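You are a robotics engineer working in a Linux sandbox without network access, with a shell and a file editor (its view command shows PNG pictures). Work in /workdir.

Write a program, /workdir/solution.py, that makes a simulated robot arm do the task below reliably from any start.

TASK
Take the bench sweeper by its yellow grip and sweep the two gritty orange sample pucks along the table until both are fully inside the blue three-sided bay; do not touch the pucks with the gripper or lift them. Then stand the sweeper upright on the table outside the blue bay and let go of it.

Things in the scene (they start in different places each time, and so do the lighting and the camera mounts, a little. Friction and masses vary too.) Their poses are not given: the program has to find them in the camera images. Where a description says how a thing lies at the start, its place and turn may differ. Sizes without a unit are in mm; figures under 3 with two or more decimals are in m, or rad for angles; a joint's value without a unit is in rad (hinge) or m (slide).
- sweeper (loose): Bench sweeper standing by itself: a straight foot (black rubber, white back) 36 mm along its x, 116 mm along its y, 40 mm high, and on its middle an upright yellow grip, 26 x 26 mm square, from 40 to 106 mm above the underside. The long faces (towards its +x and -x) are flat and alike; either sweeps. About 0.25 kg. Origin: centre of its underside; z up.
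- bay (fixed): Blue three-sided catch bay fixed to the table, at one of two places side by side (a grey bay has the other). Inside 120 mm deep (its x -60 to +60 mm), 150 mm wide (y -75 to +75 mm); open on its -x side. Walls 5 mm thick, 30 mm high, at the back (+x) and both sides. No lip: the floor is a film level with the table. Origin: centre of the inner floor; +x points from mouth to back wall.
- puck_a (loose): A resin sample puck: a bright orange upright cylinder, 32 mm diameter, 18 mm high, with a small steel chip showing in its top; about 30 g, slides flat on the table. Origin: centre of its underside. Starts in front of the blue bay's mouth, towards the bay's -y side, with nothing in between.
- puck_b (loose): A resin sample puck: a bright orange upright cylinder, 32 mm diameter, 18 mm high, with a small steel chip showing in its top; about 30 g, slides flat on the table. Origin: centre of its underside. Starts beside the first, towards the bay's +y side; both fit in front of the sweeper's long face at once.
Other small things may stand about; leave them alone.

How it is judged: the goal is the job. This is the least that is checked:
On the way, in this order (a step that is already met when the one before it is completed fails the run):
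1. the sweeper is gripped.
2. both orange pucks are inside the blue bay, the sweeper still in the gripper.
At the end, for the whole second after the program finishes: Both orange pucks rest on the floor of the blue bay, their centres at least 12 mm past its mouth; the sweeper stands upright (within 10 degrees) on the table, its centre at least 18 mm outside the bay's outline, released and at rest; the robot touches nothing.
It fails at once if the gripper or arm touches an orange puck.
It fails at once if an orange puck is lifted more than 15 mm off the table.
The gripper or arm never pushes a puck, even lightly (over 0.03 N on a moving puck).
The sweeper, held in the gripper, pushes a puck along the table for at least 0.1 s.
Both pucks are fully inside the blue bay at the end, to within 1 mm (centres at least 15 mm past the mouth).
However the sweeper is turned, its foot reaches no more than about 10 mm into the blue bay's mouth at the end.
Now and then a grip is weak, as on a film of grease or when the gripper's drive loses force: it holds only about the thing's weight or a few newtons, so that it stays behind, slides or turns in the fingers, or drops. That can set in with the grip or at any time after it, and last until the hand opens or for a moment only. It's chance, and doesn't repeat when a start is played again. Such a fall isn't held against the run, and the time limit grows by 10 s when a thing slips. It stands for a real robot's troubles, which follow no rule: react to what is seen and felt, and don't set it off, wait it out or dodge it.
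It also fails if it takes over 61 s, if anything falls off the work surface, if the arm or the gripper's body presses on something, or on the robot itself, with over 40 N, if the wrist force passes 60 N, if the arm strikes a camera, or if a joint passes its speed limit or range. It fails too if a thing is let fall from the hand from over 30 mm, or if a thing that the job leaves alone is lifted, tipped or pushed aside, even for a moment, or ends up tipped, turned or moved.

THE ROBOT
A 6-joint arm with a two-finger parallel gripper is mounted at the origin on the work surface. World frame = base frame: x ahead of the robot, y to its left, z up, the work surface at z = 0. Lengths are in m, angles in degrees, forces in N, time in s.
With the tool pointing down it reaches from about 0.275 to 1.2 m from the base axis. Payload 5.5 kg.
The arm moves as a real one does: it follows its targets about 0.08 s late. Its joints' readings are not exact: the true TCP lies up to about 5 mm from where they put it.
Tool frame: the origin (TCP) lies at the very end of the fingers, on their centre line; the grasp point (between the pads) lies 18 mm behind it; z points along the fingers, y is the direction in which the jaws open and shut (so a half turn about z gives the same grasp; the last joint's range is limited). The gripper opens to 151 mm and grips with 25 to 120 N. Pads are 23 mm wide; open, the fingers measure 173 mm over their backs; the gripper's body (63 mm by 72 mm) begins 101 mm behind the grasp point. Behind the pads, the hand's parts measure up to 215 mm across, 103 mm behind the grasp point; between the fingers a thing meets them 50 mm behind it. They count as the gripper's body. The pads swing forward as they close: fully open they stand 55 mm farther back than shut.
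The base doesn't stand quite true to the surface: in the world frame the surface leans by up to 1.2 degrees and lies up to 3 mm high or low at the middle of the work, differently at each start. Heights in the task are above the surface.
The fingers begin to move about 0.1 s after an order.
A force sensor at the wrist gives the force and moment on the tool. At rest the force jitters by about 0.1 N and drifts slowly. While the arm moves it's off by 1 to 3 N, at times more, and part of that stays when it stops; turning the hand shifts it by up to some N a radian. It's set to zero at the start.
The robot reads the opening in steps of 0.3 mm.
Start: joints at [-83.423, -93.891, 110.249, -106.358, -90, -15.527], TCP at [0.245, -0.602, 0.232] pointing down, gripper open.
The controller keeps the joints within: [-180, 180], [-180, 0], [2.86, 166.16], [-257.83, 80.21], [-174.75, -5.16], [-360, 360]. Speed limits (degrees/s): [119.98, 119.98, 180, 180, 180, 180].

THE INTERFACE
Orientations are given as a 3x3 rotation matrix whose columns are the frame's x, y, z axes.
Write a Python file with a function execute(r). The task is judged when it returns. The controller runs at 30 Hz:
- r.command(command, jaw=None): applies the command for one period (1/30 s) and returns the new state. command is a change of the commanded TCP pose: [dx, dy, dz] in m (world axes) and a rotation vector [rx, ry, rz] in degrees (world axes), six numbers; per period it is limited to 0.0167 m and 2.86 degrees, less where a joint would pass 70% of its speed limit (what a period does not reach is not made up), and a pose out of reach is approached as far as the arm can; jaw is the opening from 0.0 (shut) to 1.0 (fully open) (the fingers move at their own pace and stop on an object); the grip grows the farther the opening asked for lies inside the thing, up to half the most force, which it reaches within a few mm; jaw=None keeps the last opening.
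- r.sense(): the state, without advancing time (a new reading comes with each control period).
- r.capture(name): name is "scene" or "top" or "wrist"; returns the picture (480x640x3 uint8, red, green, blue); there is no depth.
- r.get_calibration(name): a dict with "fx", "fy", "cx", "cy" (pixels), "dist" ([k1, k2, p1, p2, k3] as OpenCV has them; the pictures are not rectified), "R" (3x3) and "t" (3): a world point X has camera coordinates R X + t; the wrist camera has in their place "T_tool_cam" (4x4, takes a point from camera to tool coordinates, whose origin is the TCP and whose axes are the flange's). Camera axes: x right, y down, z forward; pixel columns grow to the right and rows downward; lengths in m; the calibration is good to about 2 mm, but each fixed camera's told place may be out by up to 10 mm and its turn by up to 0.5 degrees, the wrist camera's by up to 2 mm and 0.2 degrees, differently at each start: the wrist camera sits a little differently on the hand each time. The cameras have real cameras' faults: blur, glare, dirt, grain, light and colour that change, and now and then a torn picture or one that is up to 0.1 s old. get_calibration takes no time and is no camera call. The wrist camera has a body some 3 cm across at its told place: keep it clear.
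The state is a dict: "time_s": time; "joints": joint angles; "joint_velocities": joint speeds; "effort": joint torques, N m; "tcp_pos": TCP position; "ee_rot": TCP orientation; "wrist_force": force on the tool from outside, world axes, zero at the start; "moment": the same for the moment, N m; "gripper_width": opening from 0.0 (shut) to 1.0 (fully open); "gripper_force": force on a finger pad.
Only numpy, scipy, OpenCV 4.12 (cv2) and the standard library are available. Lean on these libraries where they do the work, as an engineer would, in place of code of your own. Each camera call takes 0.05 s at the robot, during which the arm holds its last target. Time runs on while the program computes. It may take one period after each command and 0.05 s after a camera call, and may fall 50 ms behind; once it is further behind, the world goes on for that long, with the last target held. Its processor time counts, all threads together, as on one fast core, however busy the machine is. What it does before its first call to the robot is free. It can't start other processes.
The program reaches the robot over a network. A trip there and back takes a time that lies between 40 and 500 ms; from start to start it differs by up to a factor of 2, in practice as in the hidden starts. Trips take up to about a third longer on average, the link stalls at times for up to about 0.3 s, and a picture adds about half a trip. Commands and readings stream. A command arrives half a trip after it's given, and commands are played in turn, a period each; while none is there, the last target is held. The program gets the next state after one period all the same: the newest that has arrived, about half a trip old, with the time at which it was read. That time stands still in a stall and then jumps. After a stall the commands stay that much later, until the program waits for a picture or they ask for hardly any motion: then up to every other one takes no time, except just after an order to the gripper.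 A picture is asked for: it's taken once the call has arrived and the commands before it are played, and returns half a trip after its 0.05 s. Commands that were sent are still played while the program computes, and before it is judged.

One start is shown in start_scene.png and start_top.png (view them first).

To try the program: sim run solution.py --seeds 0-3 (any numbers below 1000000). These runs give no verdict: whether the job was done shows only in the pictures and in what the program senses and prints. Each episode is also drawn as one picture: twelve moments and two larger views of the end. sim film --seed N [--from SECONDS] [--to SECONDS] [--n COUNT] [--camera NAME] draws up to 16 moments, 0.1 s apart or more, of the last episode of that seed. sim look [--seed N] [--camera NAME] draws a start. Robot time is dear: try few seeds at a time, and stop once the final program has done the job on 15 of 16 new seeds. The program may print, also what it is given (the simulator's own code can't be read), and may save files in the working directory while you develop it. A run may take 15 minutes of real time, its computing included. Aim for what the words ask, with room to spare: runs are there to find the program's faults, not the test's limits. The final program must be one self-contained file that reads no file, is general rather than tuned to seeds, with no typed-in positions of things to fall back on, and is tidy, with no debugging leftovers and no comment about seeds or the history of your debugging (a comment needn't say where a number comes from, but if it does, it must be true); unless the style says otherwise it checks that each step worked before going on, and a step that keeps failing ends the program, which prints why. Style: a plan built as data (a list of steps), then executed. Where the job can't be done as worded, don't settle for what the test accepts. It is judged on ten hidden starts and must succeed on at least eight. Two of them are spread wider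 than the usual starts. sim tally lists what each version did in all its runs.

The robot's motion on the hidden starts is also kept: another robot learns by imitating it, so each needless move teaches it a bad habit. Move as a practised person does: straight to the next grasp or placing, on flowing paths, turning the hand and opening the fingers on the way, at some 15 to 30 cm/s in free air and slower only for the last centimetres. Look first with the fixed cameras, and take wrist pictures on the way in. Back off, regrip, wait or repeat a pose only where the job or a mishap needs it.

```bash
cd /workdir; ls -la; sim --help; nproc; python3 -V
```

View /workdir/start_scene.png

View /workdir/start_top.png

```text
total 744
drwxr-xr-x  3 agent agent   4096 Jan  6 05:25 .
drwxr-xr-x 23 root  root    4096 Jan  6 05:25 ..
drwxr-xr-x  2 agent agent   4096 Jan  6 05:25 pics
-rw-r--r--  1 agent agent 384080 Jan  1  1970 start_scene.png
-rw-r--r--  1 agent agent 363952 Jan  1  1970 start_top.png
usage: sim [-h] {run,look,film,tally} ...

positional arguments:
  {run,look,film,tally}

options:
  -h, --help            show this help message and exit
4
Python 3.13.15
```

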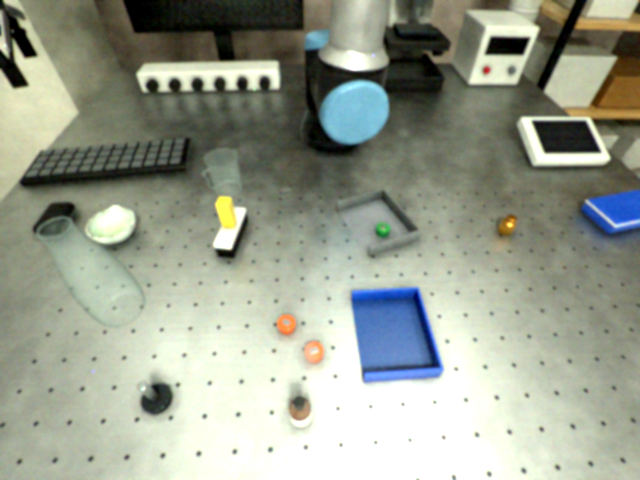

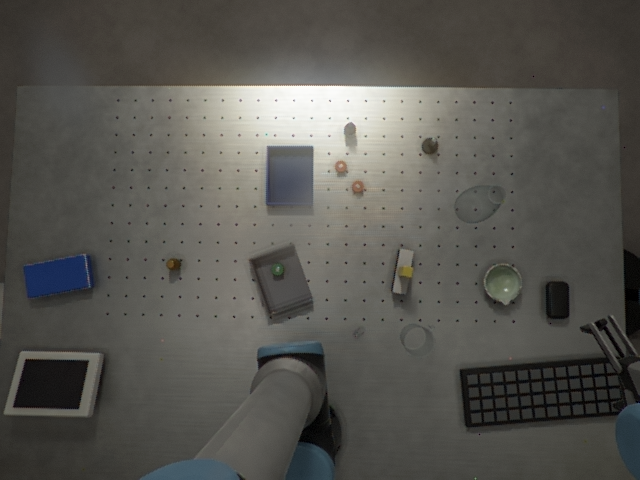

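```bash
cd /workdir; for c in run look film tally; do sim $c --help; done; ls pics; sim tally; time sim look --seed 1; ls pics
```

```text
usage: sim run [-h] [--seeds SEEDS] [--film] program

positional arguments:
  program

options:
  -h, --help     show this help message and exit
  --seeds SEEDS
  --film
usage: sim look [-h] [--seed SEED] [--camera CAMERA]

options:
  -h, --help       show this help message and exit
  --seed SEED
  --camera CAMERA
usage: sim film [-h] [--seed SEED] [--from START] [--to STOP] [--n N]
                [--camera CAMERA]

options:
  -h, --help       show this help message and exit
  --seed SEED
  --from START
  --to STOP
  --n N
  --camera CAMERA
usage: sim tally [-h] [program]

positional arguments:
  program

options:
  -h, --help  show this help message and exit
no runs yet
picture: /workdir/pics/look_1.png
look_1.png

real	0m2.028s
user	0m0.015s
sys	0m0.007s
```

```bash
cd /workdir; mkdir -p data; cat > grab.py <<'E'
import numpy as np, cv2, pickle, time, os
def execute(r):
    s=r.sense(); print(s)
    d={'s':s}
    for n in ('scene','top','wrist'):
        d[n]=r.capture(n); d[n+'_cal']=r.get_calibration(n); print(n,d[n+'_cal'], r.sense()['time_s'])
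    k=len(os.listdir('data'))
    pickle.dump(d,open(f'data/start_{time.time():.3f}.pkl','wb'))
E
sim run grab.py --seeds 0; ls data pics; for s in 2 3 4 5 6 7; do sim look --seed $s --camera top; done; ls pics
```

View /workdir/pics/look_1.png

```text
seed 0: ran (1.95 s)
  peaks (forces smoothed over 0.04 s; joint_speed as a share of its limit): {'wrist_N': 0.03, 'joint_speed': 0.0}
  printed:
    {'time_s': 0.0, 'joints': array([ -83.42271851,  -93.89061821,  110.24866927, -106.35814133,
            -90.00013397,  -15.52733653]), 'joint_velocities': array([ 0.04470803, -0.0342865 , -0.13460464, -0.0107553 , -0.14629908,
           -0.00021904]), 'effort': array([-3.97825513e-01, -3.95877898e+01, -4.74293723e+01, -4.58076435e+00,
            9.30768462e-03,  1.54376545e-03]), 'tcp_pos': array([ 0.24459155, -0.60224105,  0.23200959]), 'ee_rot': array([[ 3.76298940e-01, -9.26498304e-01, -2.14231265e-06],
           [-9.26498304e-01, -3.76298940e-01, -1.83315999e-06],
           [ 8.92269640e-07,  2.67466520e-06, -1.00000000e+00]]), 'wrist_force': array([0., 0., 0.]), 'moment': array([-3.32794513e-05, -4.68252512e-04,  2.83250814e-04]), 'gripper_force': 0.0, 'gripper_width': 0.9995888594164458}
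    scene {'fx': 332.2857142857143, 'fy': 332.2857142857143, 'cx': 325.7857142857143, 'cy': 260.64285714285717, 'dist': array([-0.0284,  0.    ,  0.    ,  0.    ,  0.    ]), 'R': array([[ 0.09343751,  0.99544989,  0.01868004],
           [ 0.76679408, -0.05998213, -0.63908449],
           [-0.63505612,  0.07403821, -0.76890966]]), 't': array([ 0.00312719, -0.37220003,  1.04302677])} 0.15
    top {'fx': 432.1133333333333, 'fy': 431.56666666666666, 'cx': 324.15333333333336, 'cy': 239.78666666666666, 'dist': array([-0.0562 ,  0.06441,  0.0006 ,  0.00081, -0.02084]), 'R': array([[-0.01019302, -0.99990453, -0.00932932],
           [-0.99597267,  0.01098316, -0.08898212],
           [ 0.08907609,  0.00838475, -0.99598953]]), 't': array([-0.05916647,  0.5280171 ,  1.13402485])} 0.3667
    wrist {'fx': 433.75, 'fy': 433.13, 'cx': 319.57, 'cy': 234.87, 'dist': array([-5.494e-02,  6.203e-02,  2.200e-04, -4.000e-05, -2.105e-02]), 'T_tool_cam': array([[ 4.61482142e-04, -9.35946398e-01, -3.52142197e-01,
             9.55732075e-02],
           [ 9.99999845e-01,  3.21765878e-04,  4.55288963e-04,
            -8.48508543e-03],
           [-3.12818722e-04, -3.52142352e-01,  9.35946401e-01,
            -2.23634417e-01],
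           [ 0.00000000e+00,  0.00000000e+00,  0.00000000e+00,
             1.00000000e+00]])} 0.6
1 run
data:
start_1799213200.500.pkl

pics:
look_1.png
picture: /workdir/pics/look_2.png
picture: /workdir/pics/look_3.png
picture: /workdir/pics/look_4.png
picture: /workdir/pics/look_5.png
picture: /workdir/pics/look_6.png
picture: /workdir/pics/look_7.png
look_1.png
look_2.png
look_3.png
look_4.png
look_5.png
look_6.png
look_7.png
```

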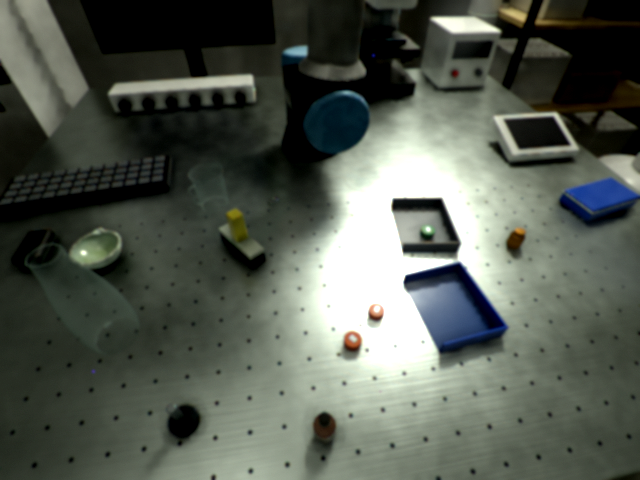

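```bash
cd /workdir; mkdir -p looks; for s in $(seq 0 23); do for c in top scene; do sim look --seed $s --camera $c >/dev/null; mv pics/look_$s.png looks/${c}_$s.png; done; done
cat > mont.py <<'E'
import cv2,numpy as np,sys
def mont(ims,cols,out):
    while len(ims)%cols: ims.append(np.zeros_like(ims[0]))
    cv2.imwrite(out,np.vstack([np.hstack(ims[i:i+cols]) for i in range(0,len(ims),cols)]))
if __name__=='__main__':
    mont([cv2.imread(f'looks/top_{s}.png')[40:380,130:560] for s in range(20)],4,'m1.png')
    mont([cv2.imread(f'looks/scene_{s}.png')[130:470,110:560] for s in range(20)],4,'m2.png')
E
python3 mont.py
```

View /workdir/m1.png

View /workdir/m2.png

```text
mv: cannot stat 'pics/look_0.png': No such file or directory
mv: cannot stat 'pics/look_0.png': No such file or directory
mv: cannot stat 'pics/look_1.png': No such file or directory
mv: cannot stat 'pics/look_2.png': No such file or directory
mv: cannot stat 'pics/look_3.png': No such file or directory
mv: cannot stat 'pics/look_4.png': No such file or directory
mv: cannot stat 'pics/look_5.png': No such file or directory
mv: cannot stat 'pics/look_6.png': No such file or directory
mv: cannot stat 'pics/look_7.png': No such file or directory
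mv: cannot stat 'pics/look_8.png': No such file or directory
mv: cannot stat 'pics/look_9.png': No such file or directory
mv: cannot stat 'pics/look_10.png': No such file or directory
mv: cannot stat 'pics/look_11.png': No such file or directory
mv: cannot stat 'pics/look_12.png': No such file or directory
mv: cannot stat 'pics/look_13.png': No such file or directory
mv: cannot stat 'pics/look_14.png': No such file or directory
mv: cannot stat 'pics/look_15.png': No such file or directory
mv: cannot stat 'pics/look_16.png': No such file or directory
mv: cannot stat 'pics/look_17.png': No such file or directory
mv: cannot stat 'pics/look_18.png': No such file or directory
mv: cannot stat 'pics/look_19.png': No such file or directory
mv: cannot stat 'pics/look_20.png': No such file or directory
mv: cannot stat 'pics/look_21.png': No such file or directory
mv: cannot stat 'pics/look_22.png': No such file or directory
mv: cannot stat 'pics/look_23.png': No such file or directory
[ WARN:0@0.007] global loadsave.cpp:275 findDecoder imread_('looks/top_0.png'): can't open/read file: check file path/integrity
Traceback (most recent call last):
  File "/workdir/mont.py", line 6, in <module>
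    mont([cv2.imread(f'looks/top_{s}.png')[40:380,130:560] for s in range(20)],4,'m1.png')
          ~~~~~~~~~~~~~~~~~~~~~~~~~~~~~~~~^^^^^^^^^^^^^^^^
TypeError: 'NoneType' object is not subscriptable
```

```text
The path /workdir/m1.png does not exist. Please provide a valid path.
```

```text
The path /workdir/m2.png does not exist. Please provide a valid path.
```

```bash
cd /workdir; ls pics | head -80; ls -la looks; sim look --seed 3 --camera top
```

```text
look_24.png
look_25.png
look_26.png
look_27.png
look_28.png
look_29.png
look_30.png
look_31.png
look_32.png
look_33.png
look_34.png
look_35.png
look_36.png
look_37.png
look_38.png
look_39.png
look_40.png
look_41.png
look_42.png
look_43.png
look_44.png
look_45.png
look_46.png
look_47.png
look_48.png
look_49.png
look_50.png
look_51.png
look_52.png
look_53.png
look_54.png
look_55.png
total 8348
drwxr-xr-x 2 agent agent   4096 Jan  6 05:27 .
drwxr-xr-x 5 agent agent   4096 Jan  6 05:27 ..
-rw-r--r-- 1 agent agent 337681 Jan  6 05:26 top_1.png
-rw-r--r-- 1 agent agent 372594 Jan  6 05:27 top_10.png
-rw-r--r-- 1 agent agent 337681 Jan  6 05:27 top_11.png
-rw-r--r-- 1 agent agent 459525 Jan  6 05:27 top_12.png
-rw-r--r-- 1 agent agent 289198 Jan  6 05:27 top_13.png
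-rw-r--r-- 1 agent agent 374104 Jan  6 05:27 top_14.png
-rw-r--r-- 1 agent agent 348323 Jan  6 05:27 top_15.png
-rw-r--r-- 1 agent agent 365043 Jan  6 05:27 top_16.png
-rw-r--r-- 1 agent agent 304415 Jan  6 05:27 top_17.png
-rw-r--r-- 1 agent agent 362748 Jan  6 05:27 top_18.png
-rw-r--r-- 1 agent agent 302050 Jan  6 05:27 top_19.png
-rw-r--r-- 1 agent agent 459525 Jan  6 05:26 top_2.png
-rw-r--r-- 1 agent agent 498555 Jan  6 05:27 top_20.png
-rw-r--r-- 1 agent agent 353204 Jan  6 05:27 top_21.png
-rw-r--r-- 1 agent agent 371122 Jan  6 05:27 top_22.png
-rw-r--r-- 1 agent agent 300634 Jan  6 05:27 top_23.png
-rw-r--r-- 1 agent agent 374104 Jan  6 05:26 top_3.png
-rw-r--r-- 1 agent agent 365043 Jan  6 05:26 top_4.png
-rw-r--r-- 1 agent agent 362748 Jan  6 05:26 top_5.png
-rw-r--r-- 1 agent agent 498555 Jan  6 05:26 top_6.png
-rw-r--r-- 1 agent agent 371122 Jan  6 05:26 top_7.png
-rw-r--r-- 1 agent agent 366731 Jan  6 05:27 top_8.png
-rw-r--r-- 1 agent agent 315320 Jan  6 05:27 top_9.png
picture: /workdir/pics/look_56.png
```

```bash
cd /workdir; for n in $(seq 8 23); do mv looks/top_$n.png pics/look_$n.png; done; rm looks/*; for s in $(seq 0 23); do mv pics/look_$((8+2*s)).png looks/top_$s.png; mv pics/look_$((9+2*s)).png looks/scene_$s.png; done; python3 mont.py
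```

View /workdir/m1.png

View /workdir/m2.png

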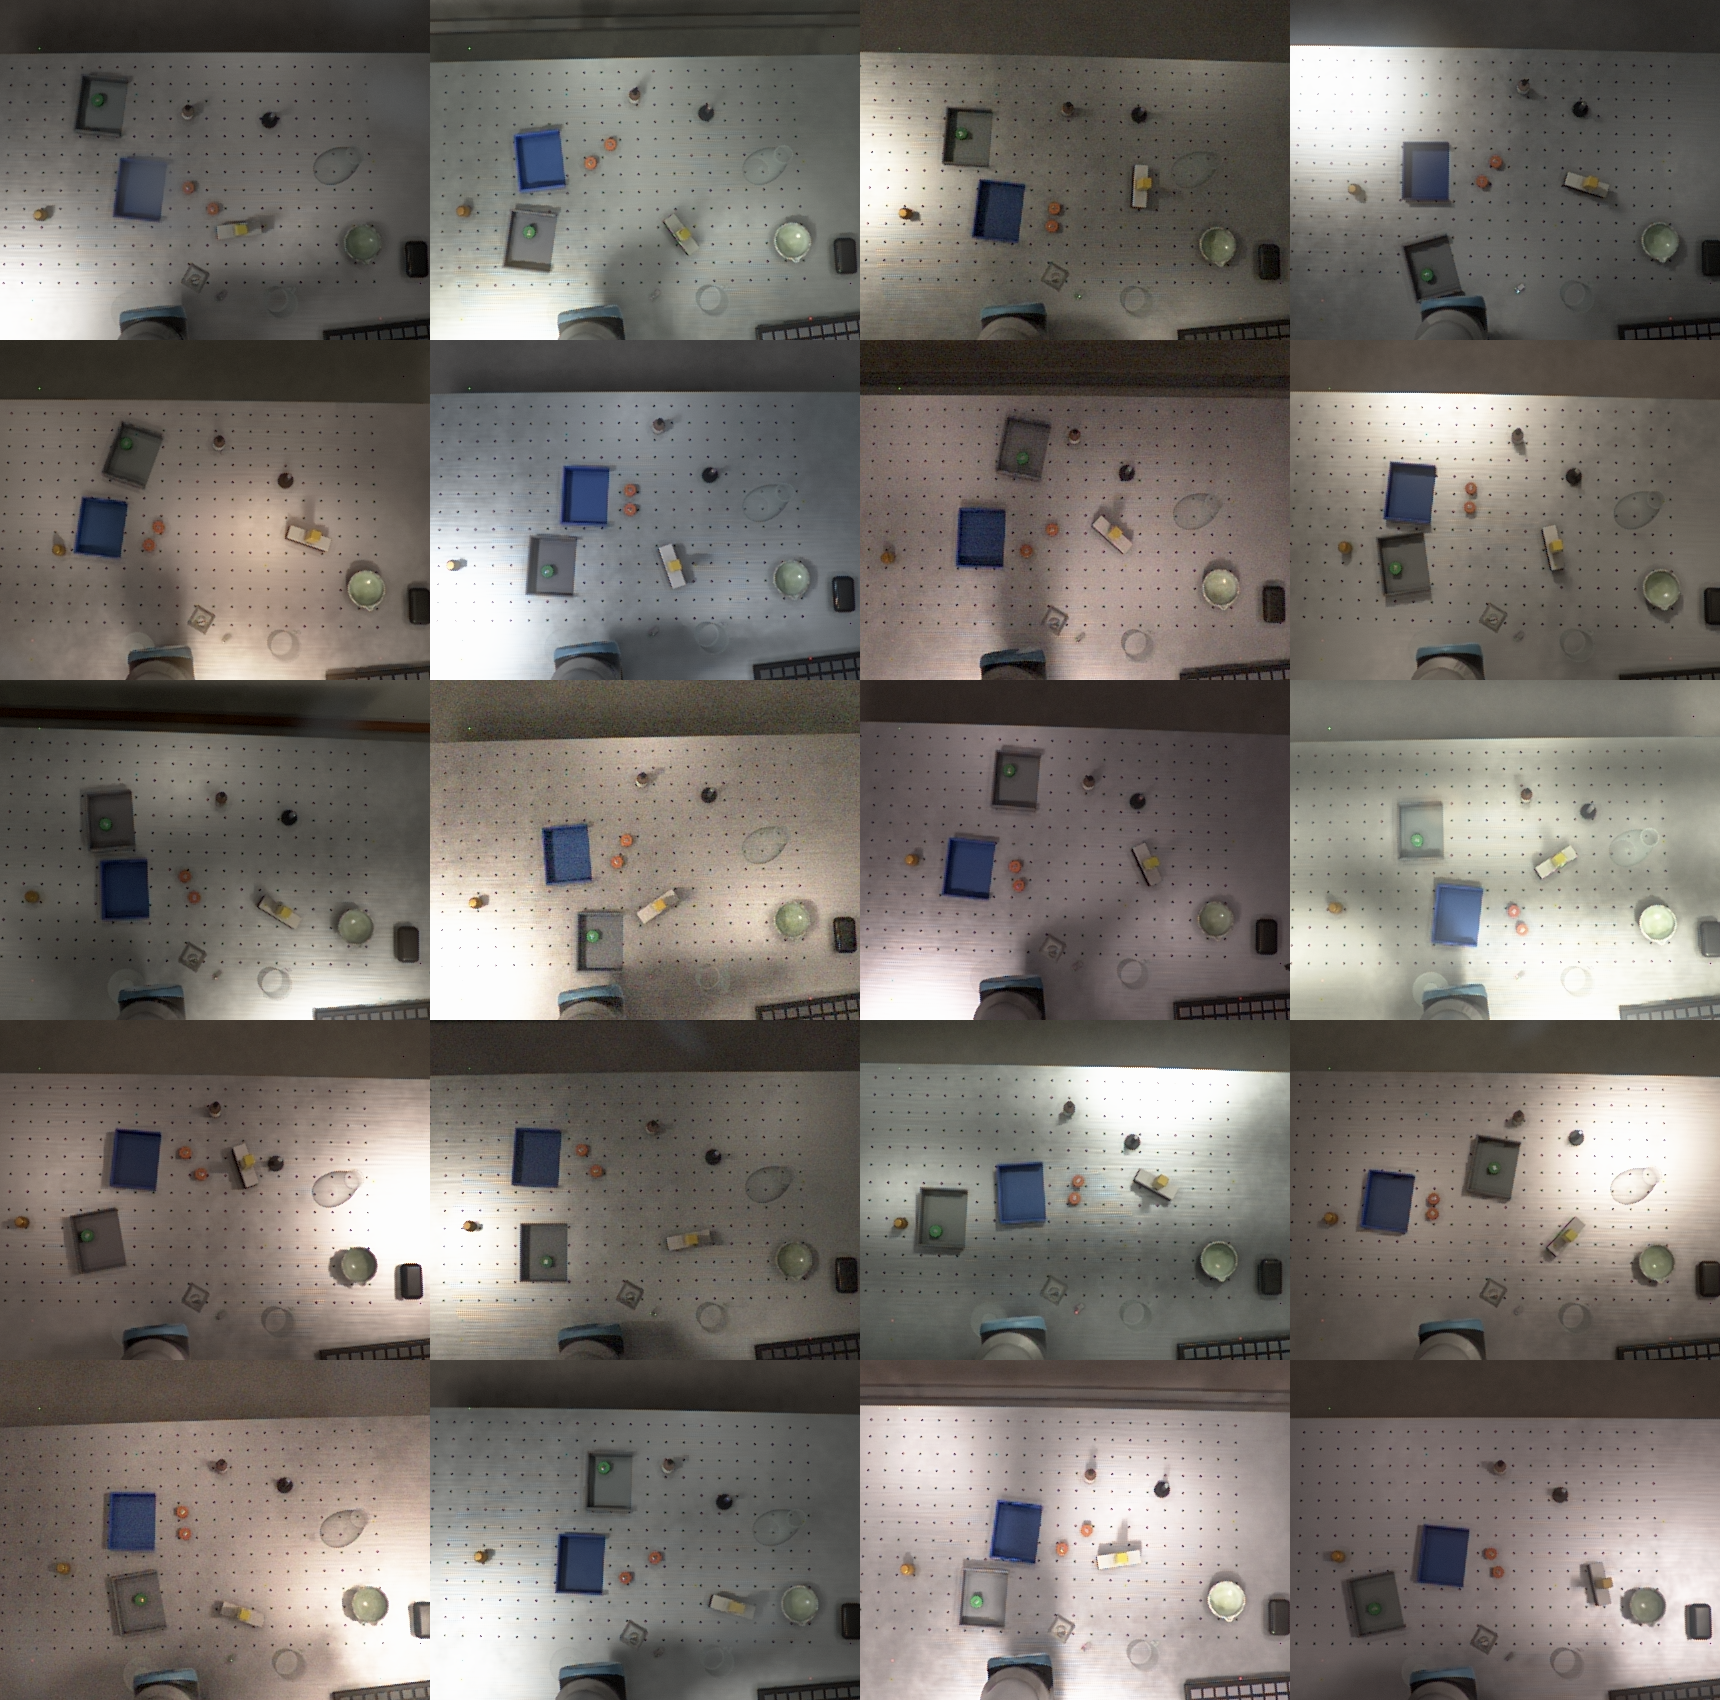

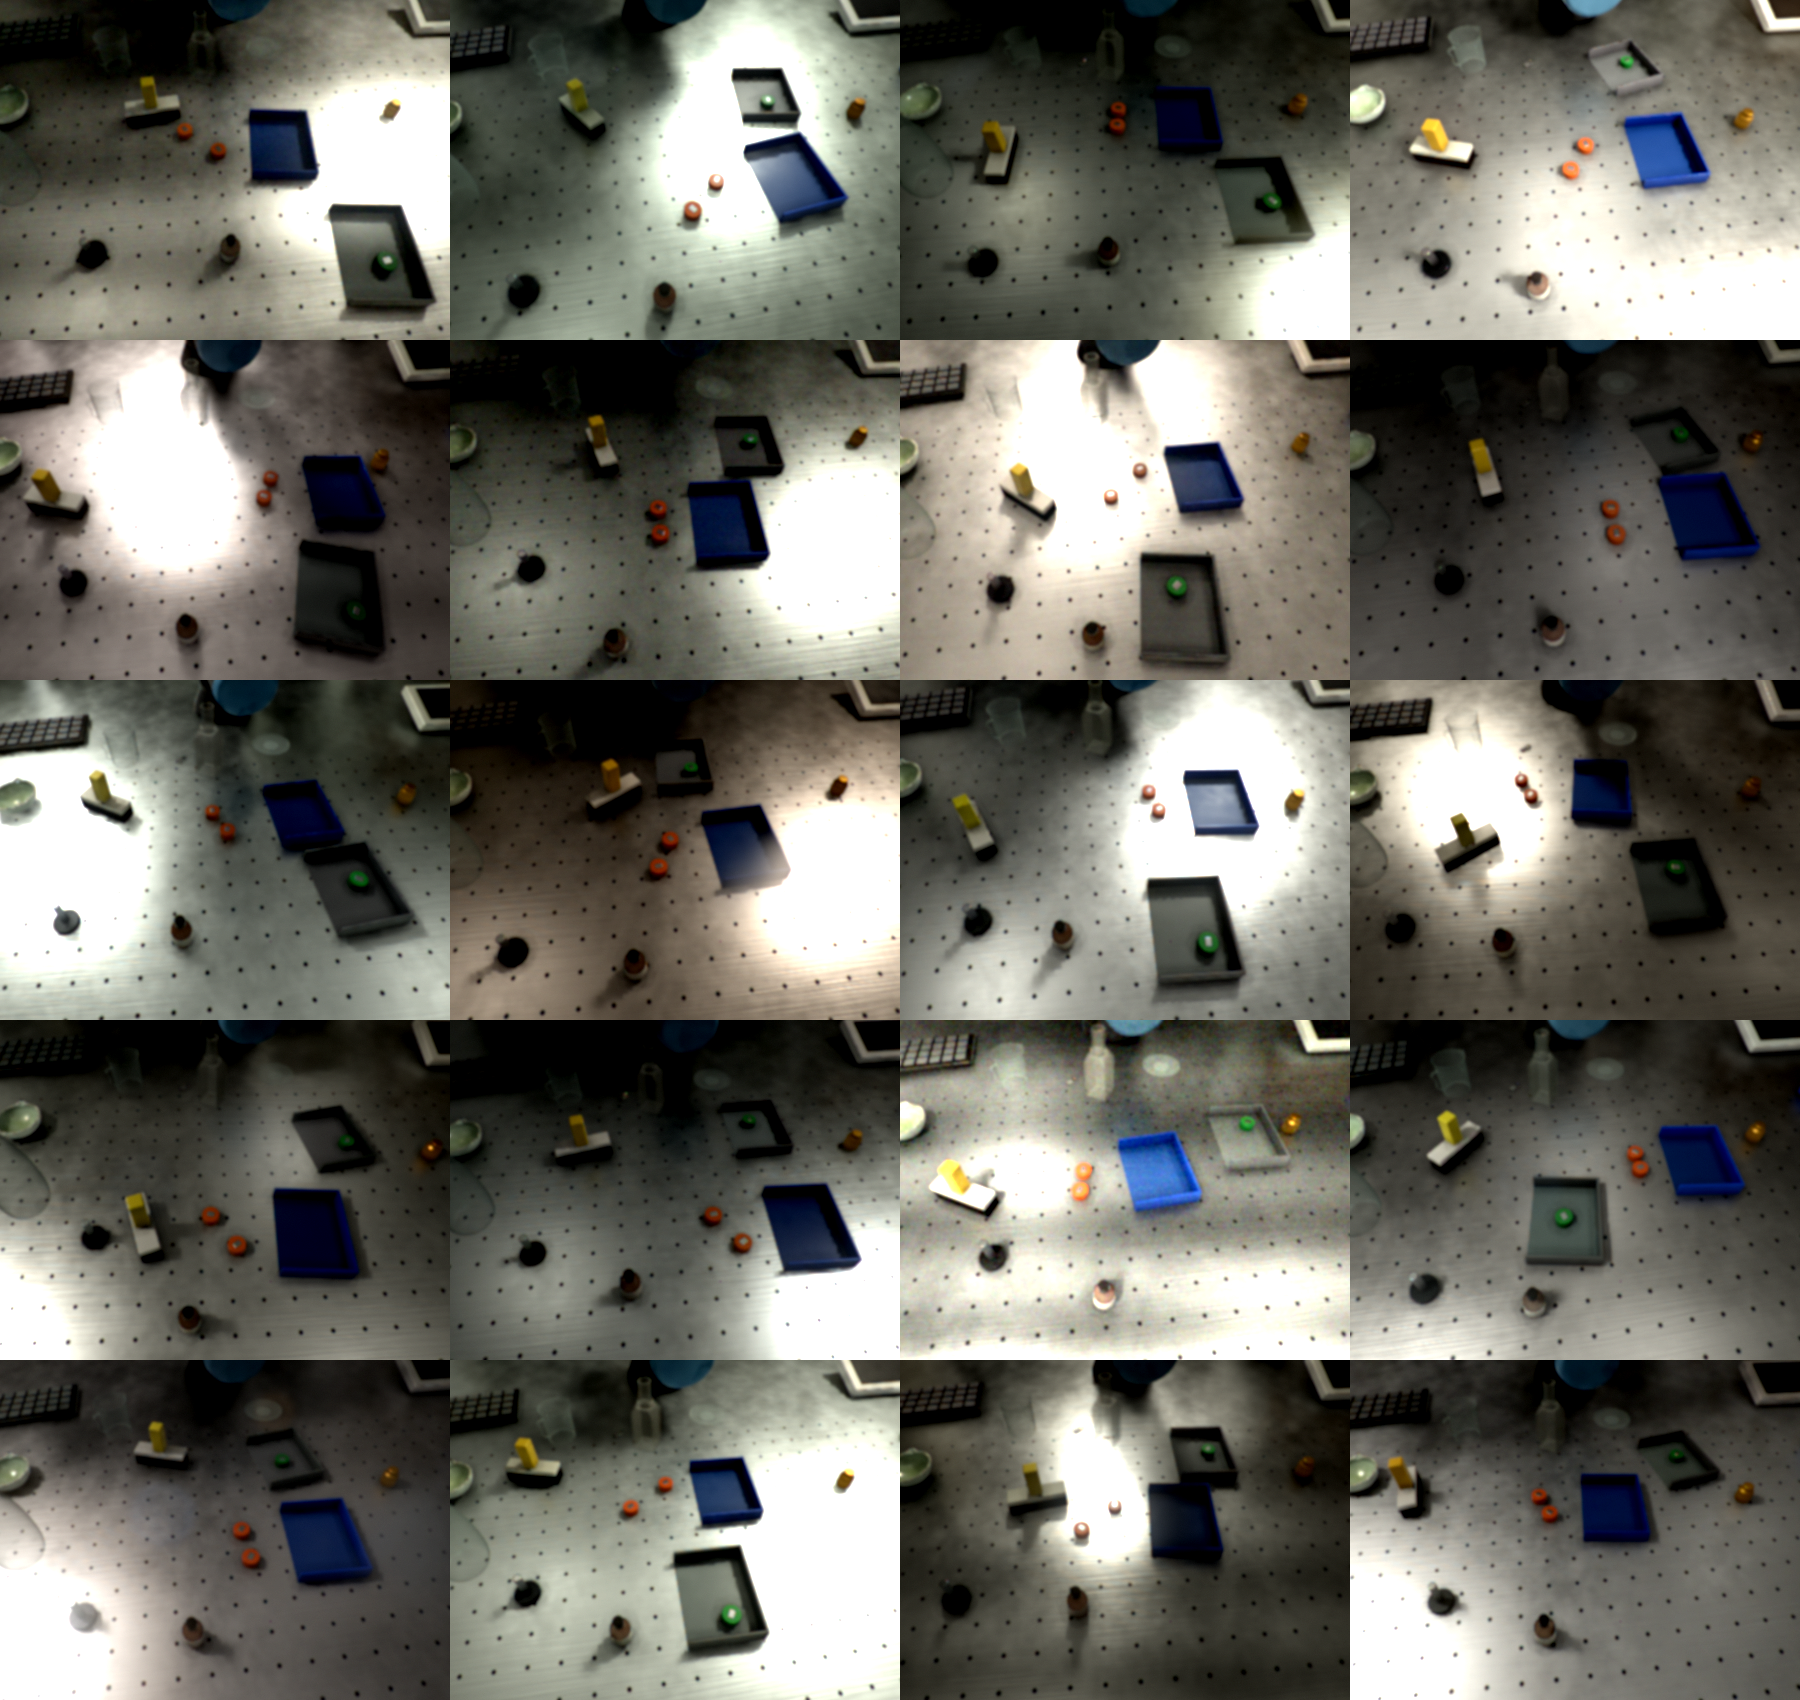

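```bash
cd /workdir; cat > t.py <<'E'
import pickle,glob,cv2,numpy as np
d=pickle.load(open(glob.glob('data/start*')[0],'rb'))
a=np.hstack([d['wrist'],d['top']])[...,::-1]
b=np.hstack([cv2.resize(cv2.imread(f'looks/top_{s}.png')[150:330,220:433],(640,540),interpolation=cv2.INTER_CUBIC) for s in (0,11)])
cv2.imwrite('m1.png',np.vstack([a,b]))
E
python3 t.py
```

View /workdir/m1.png

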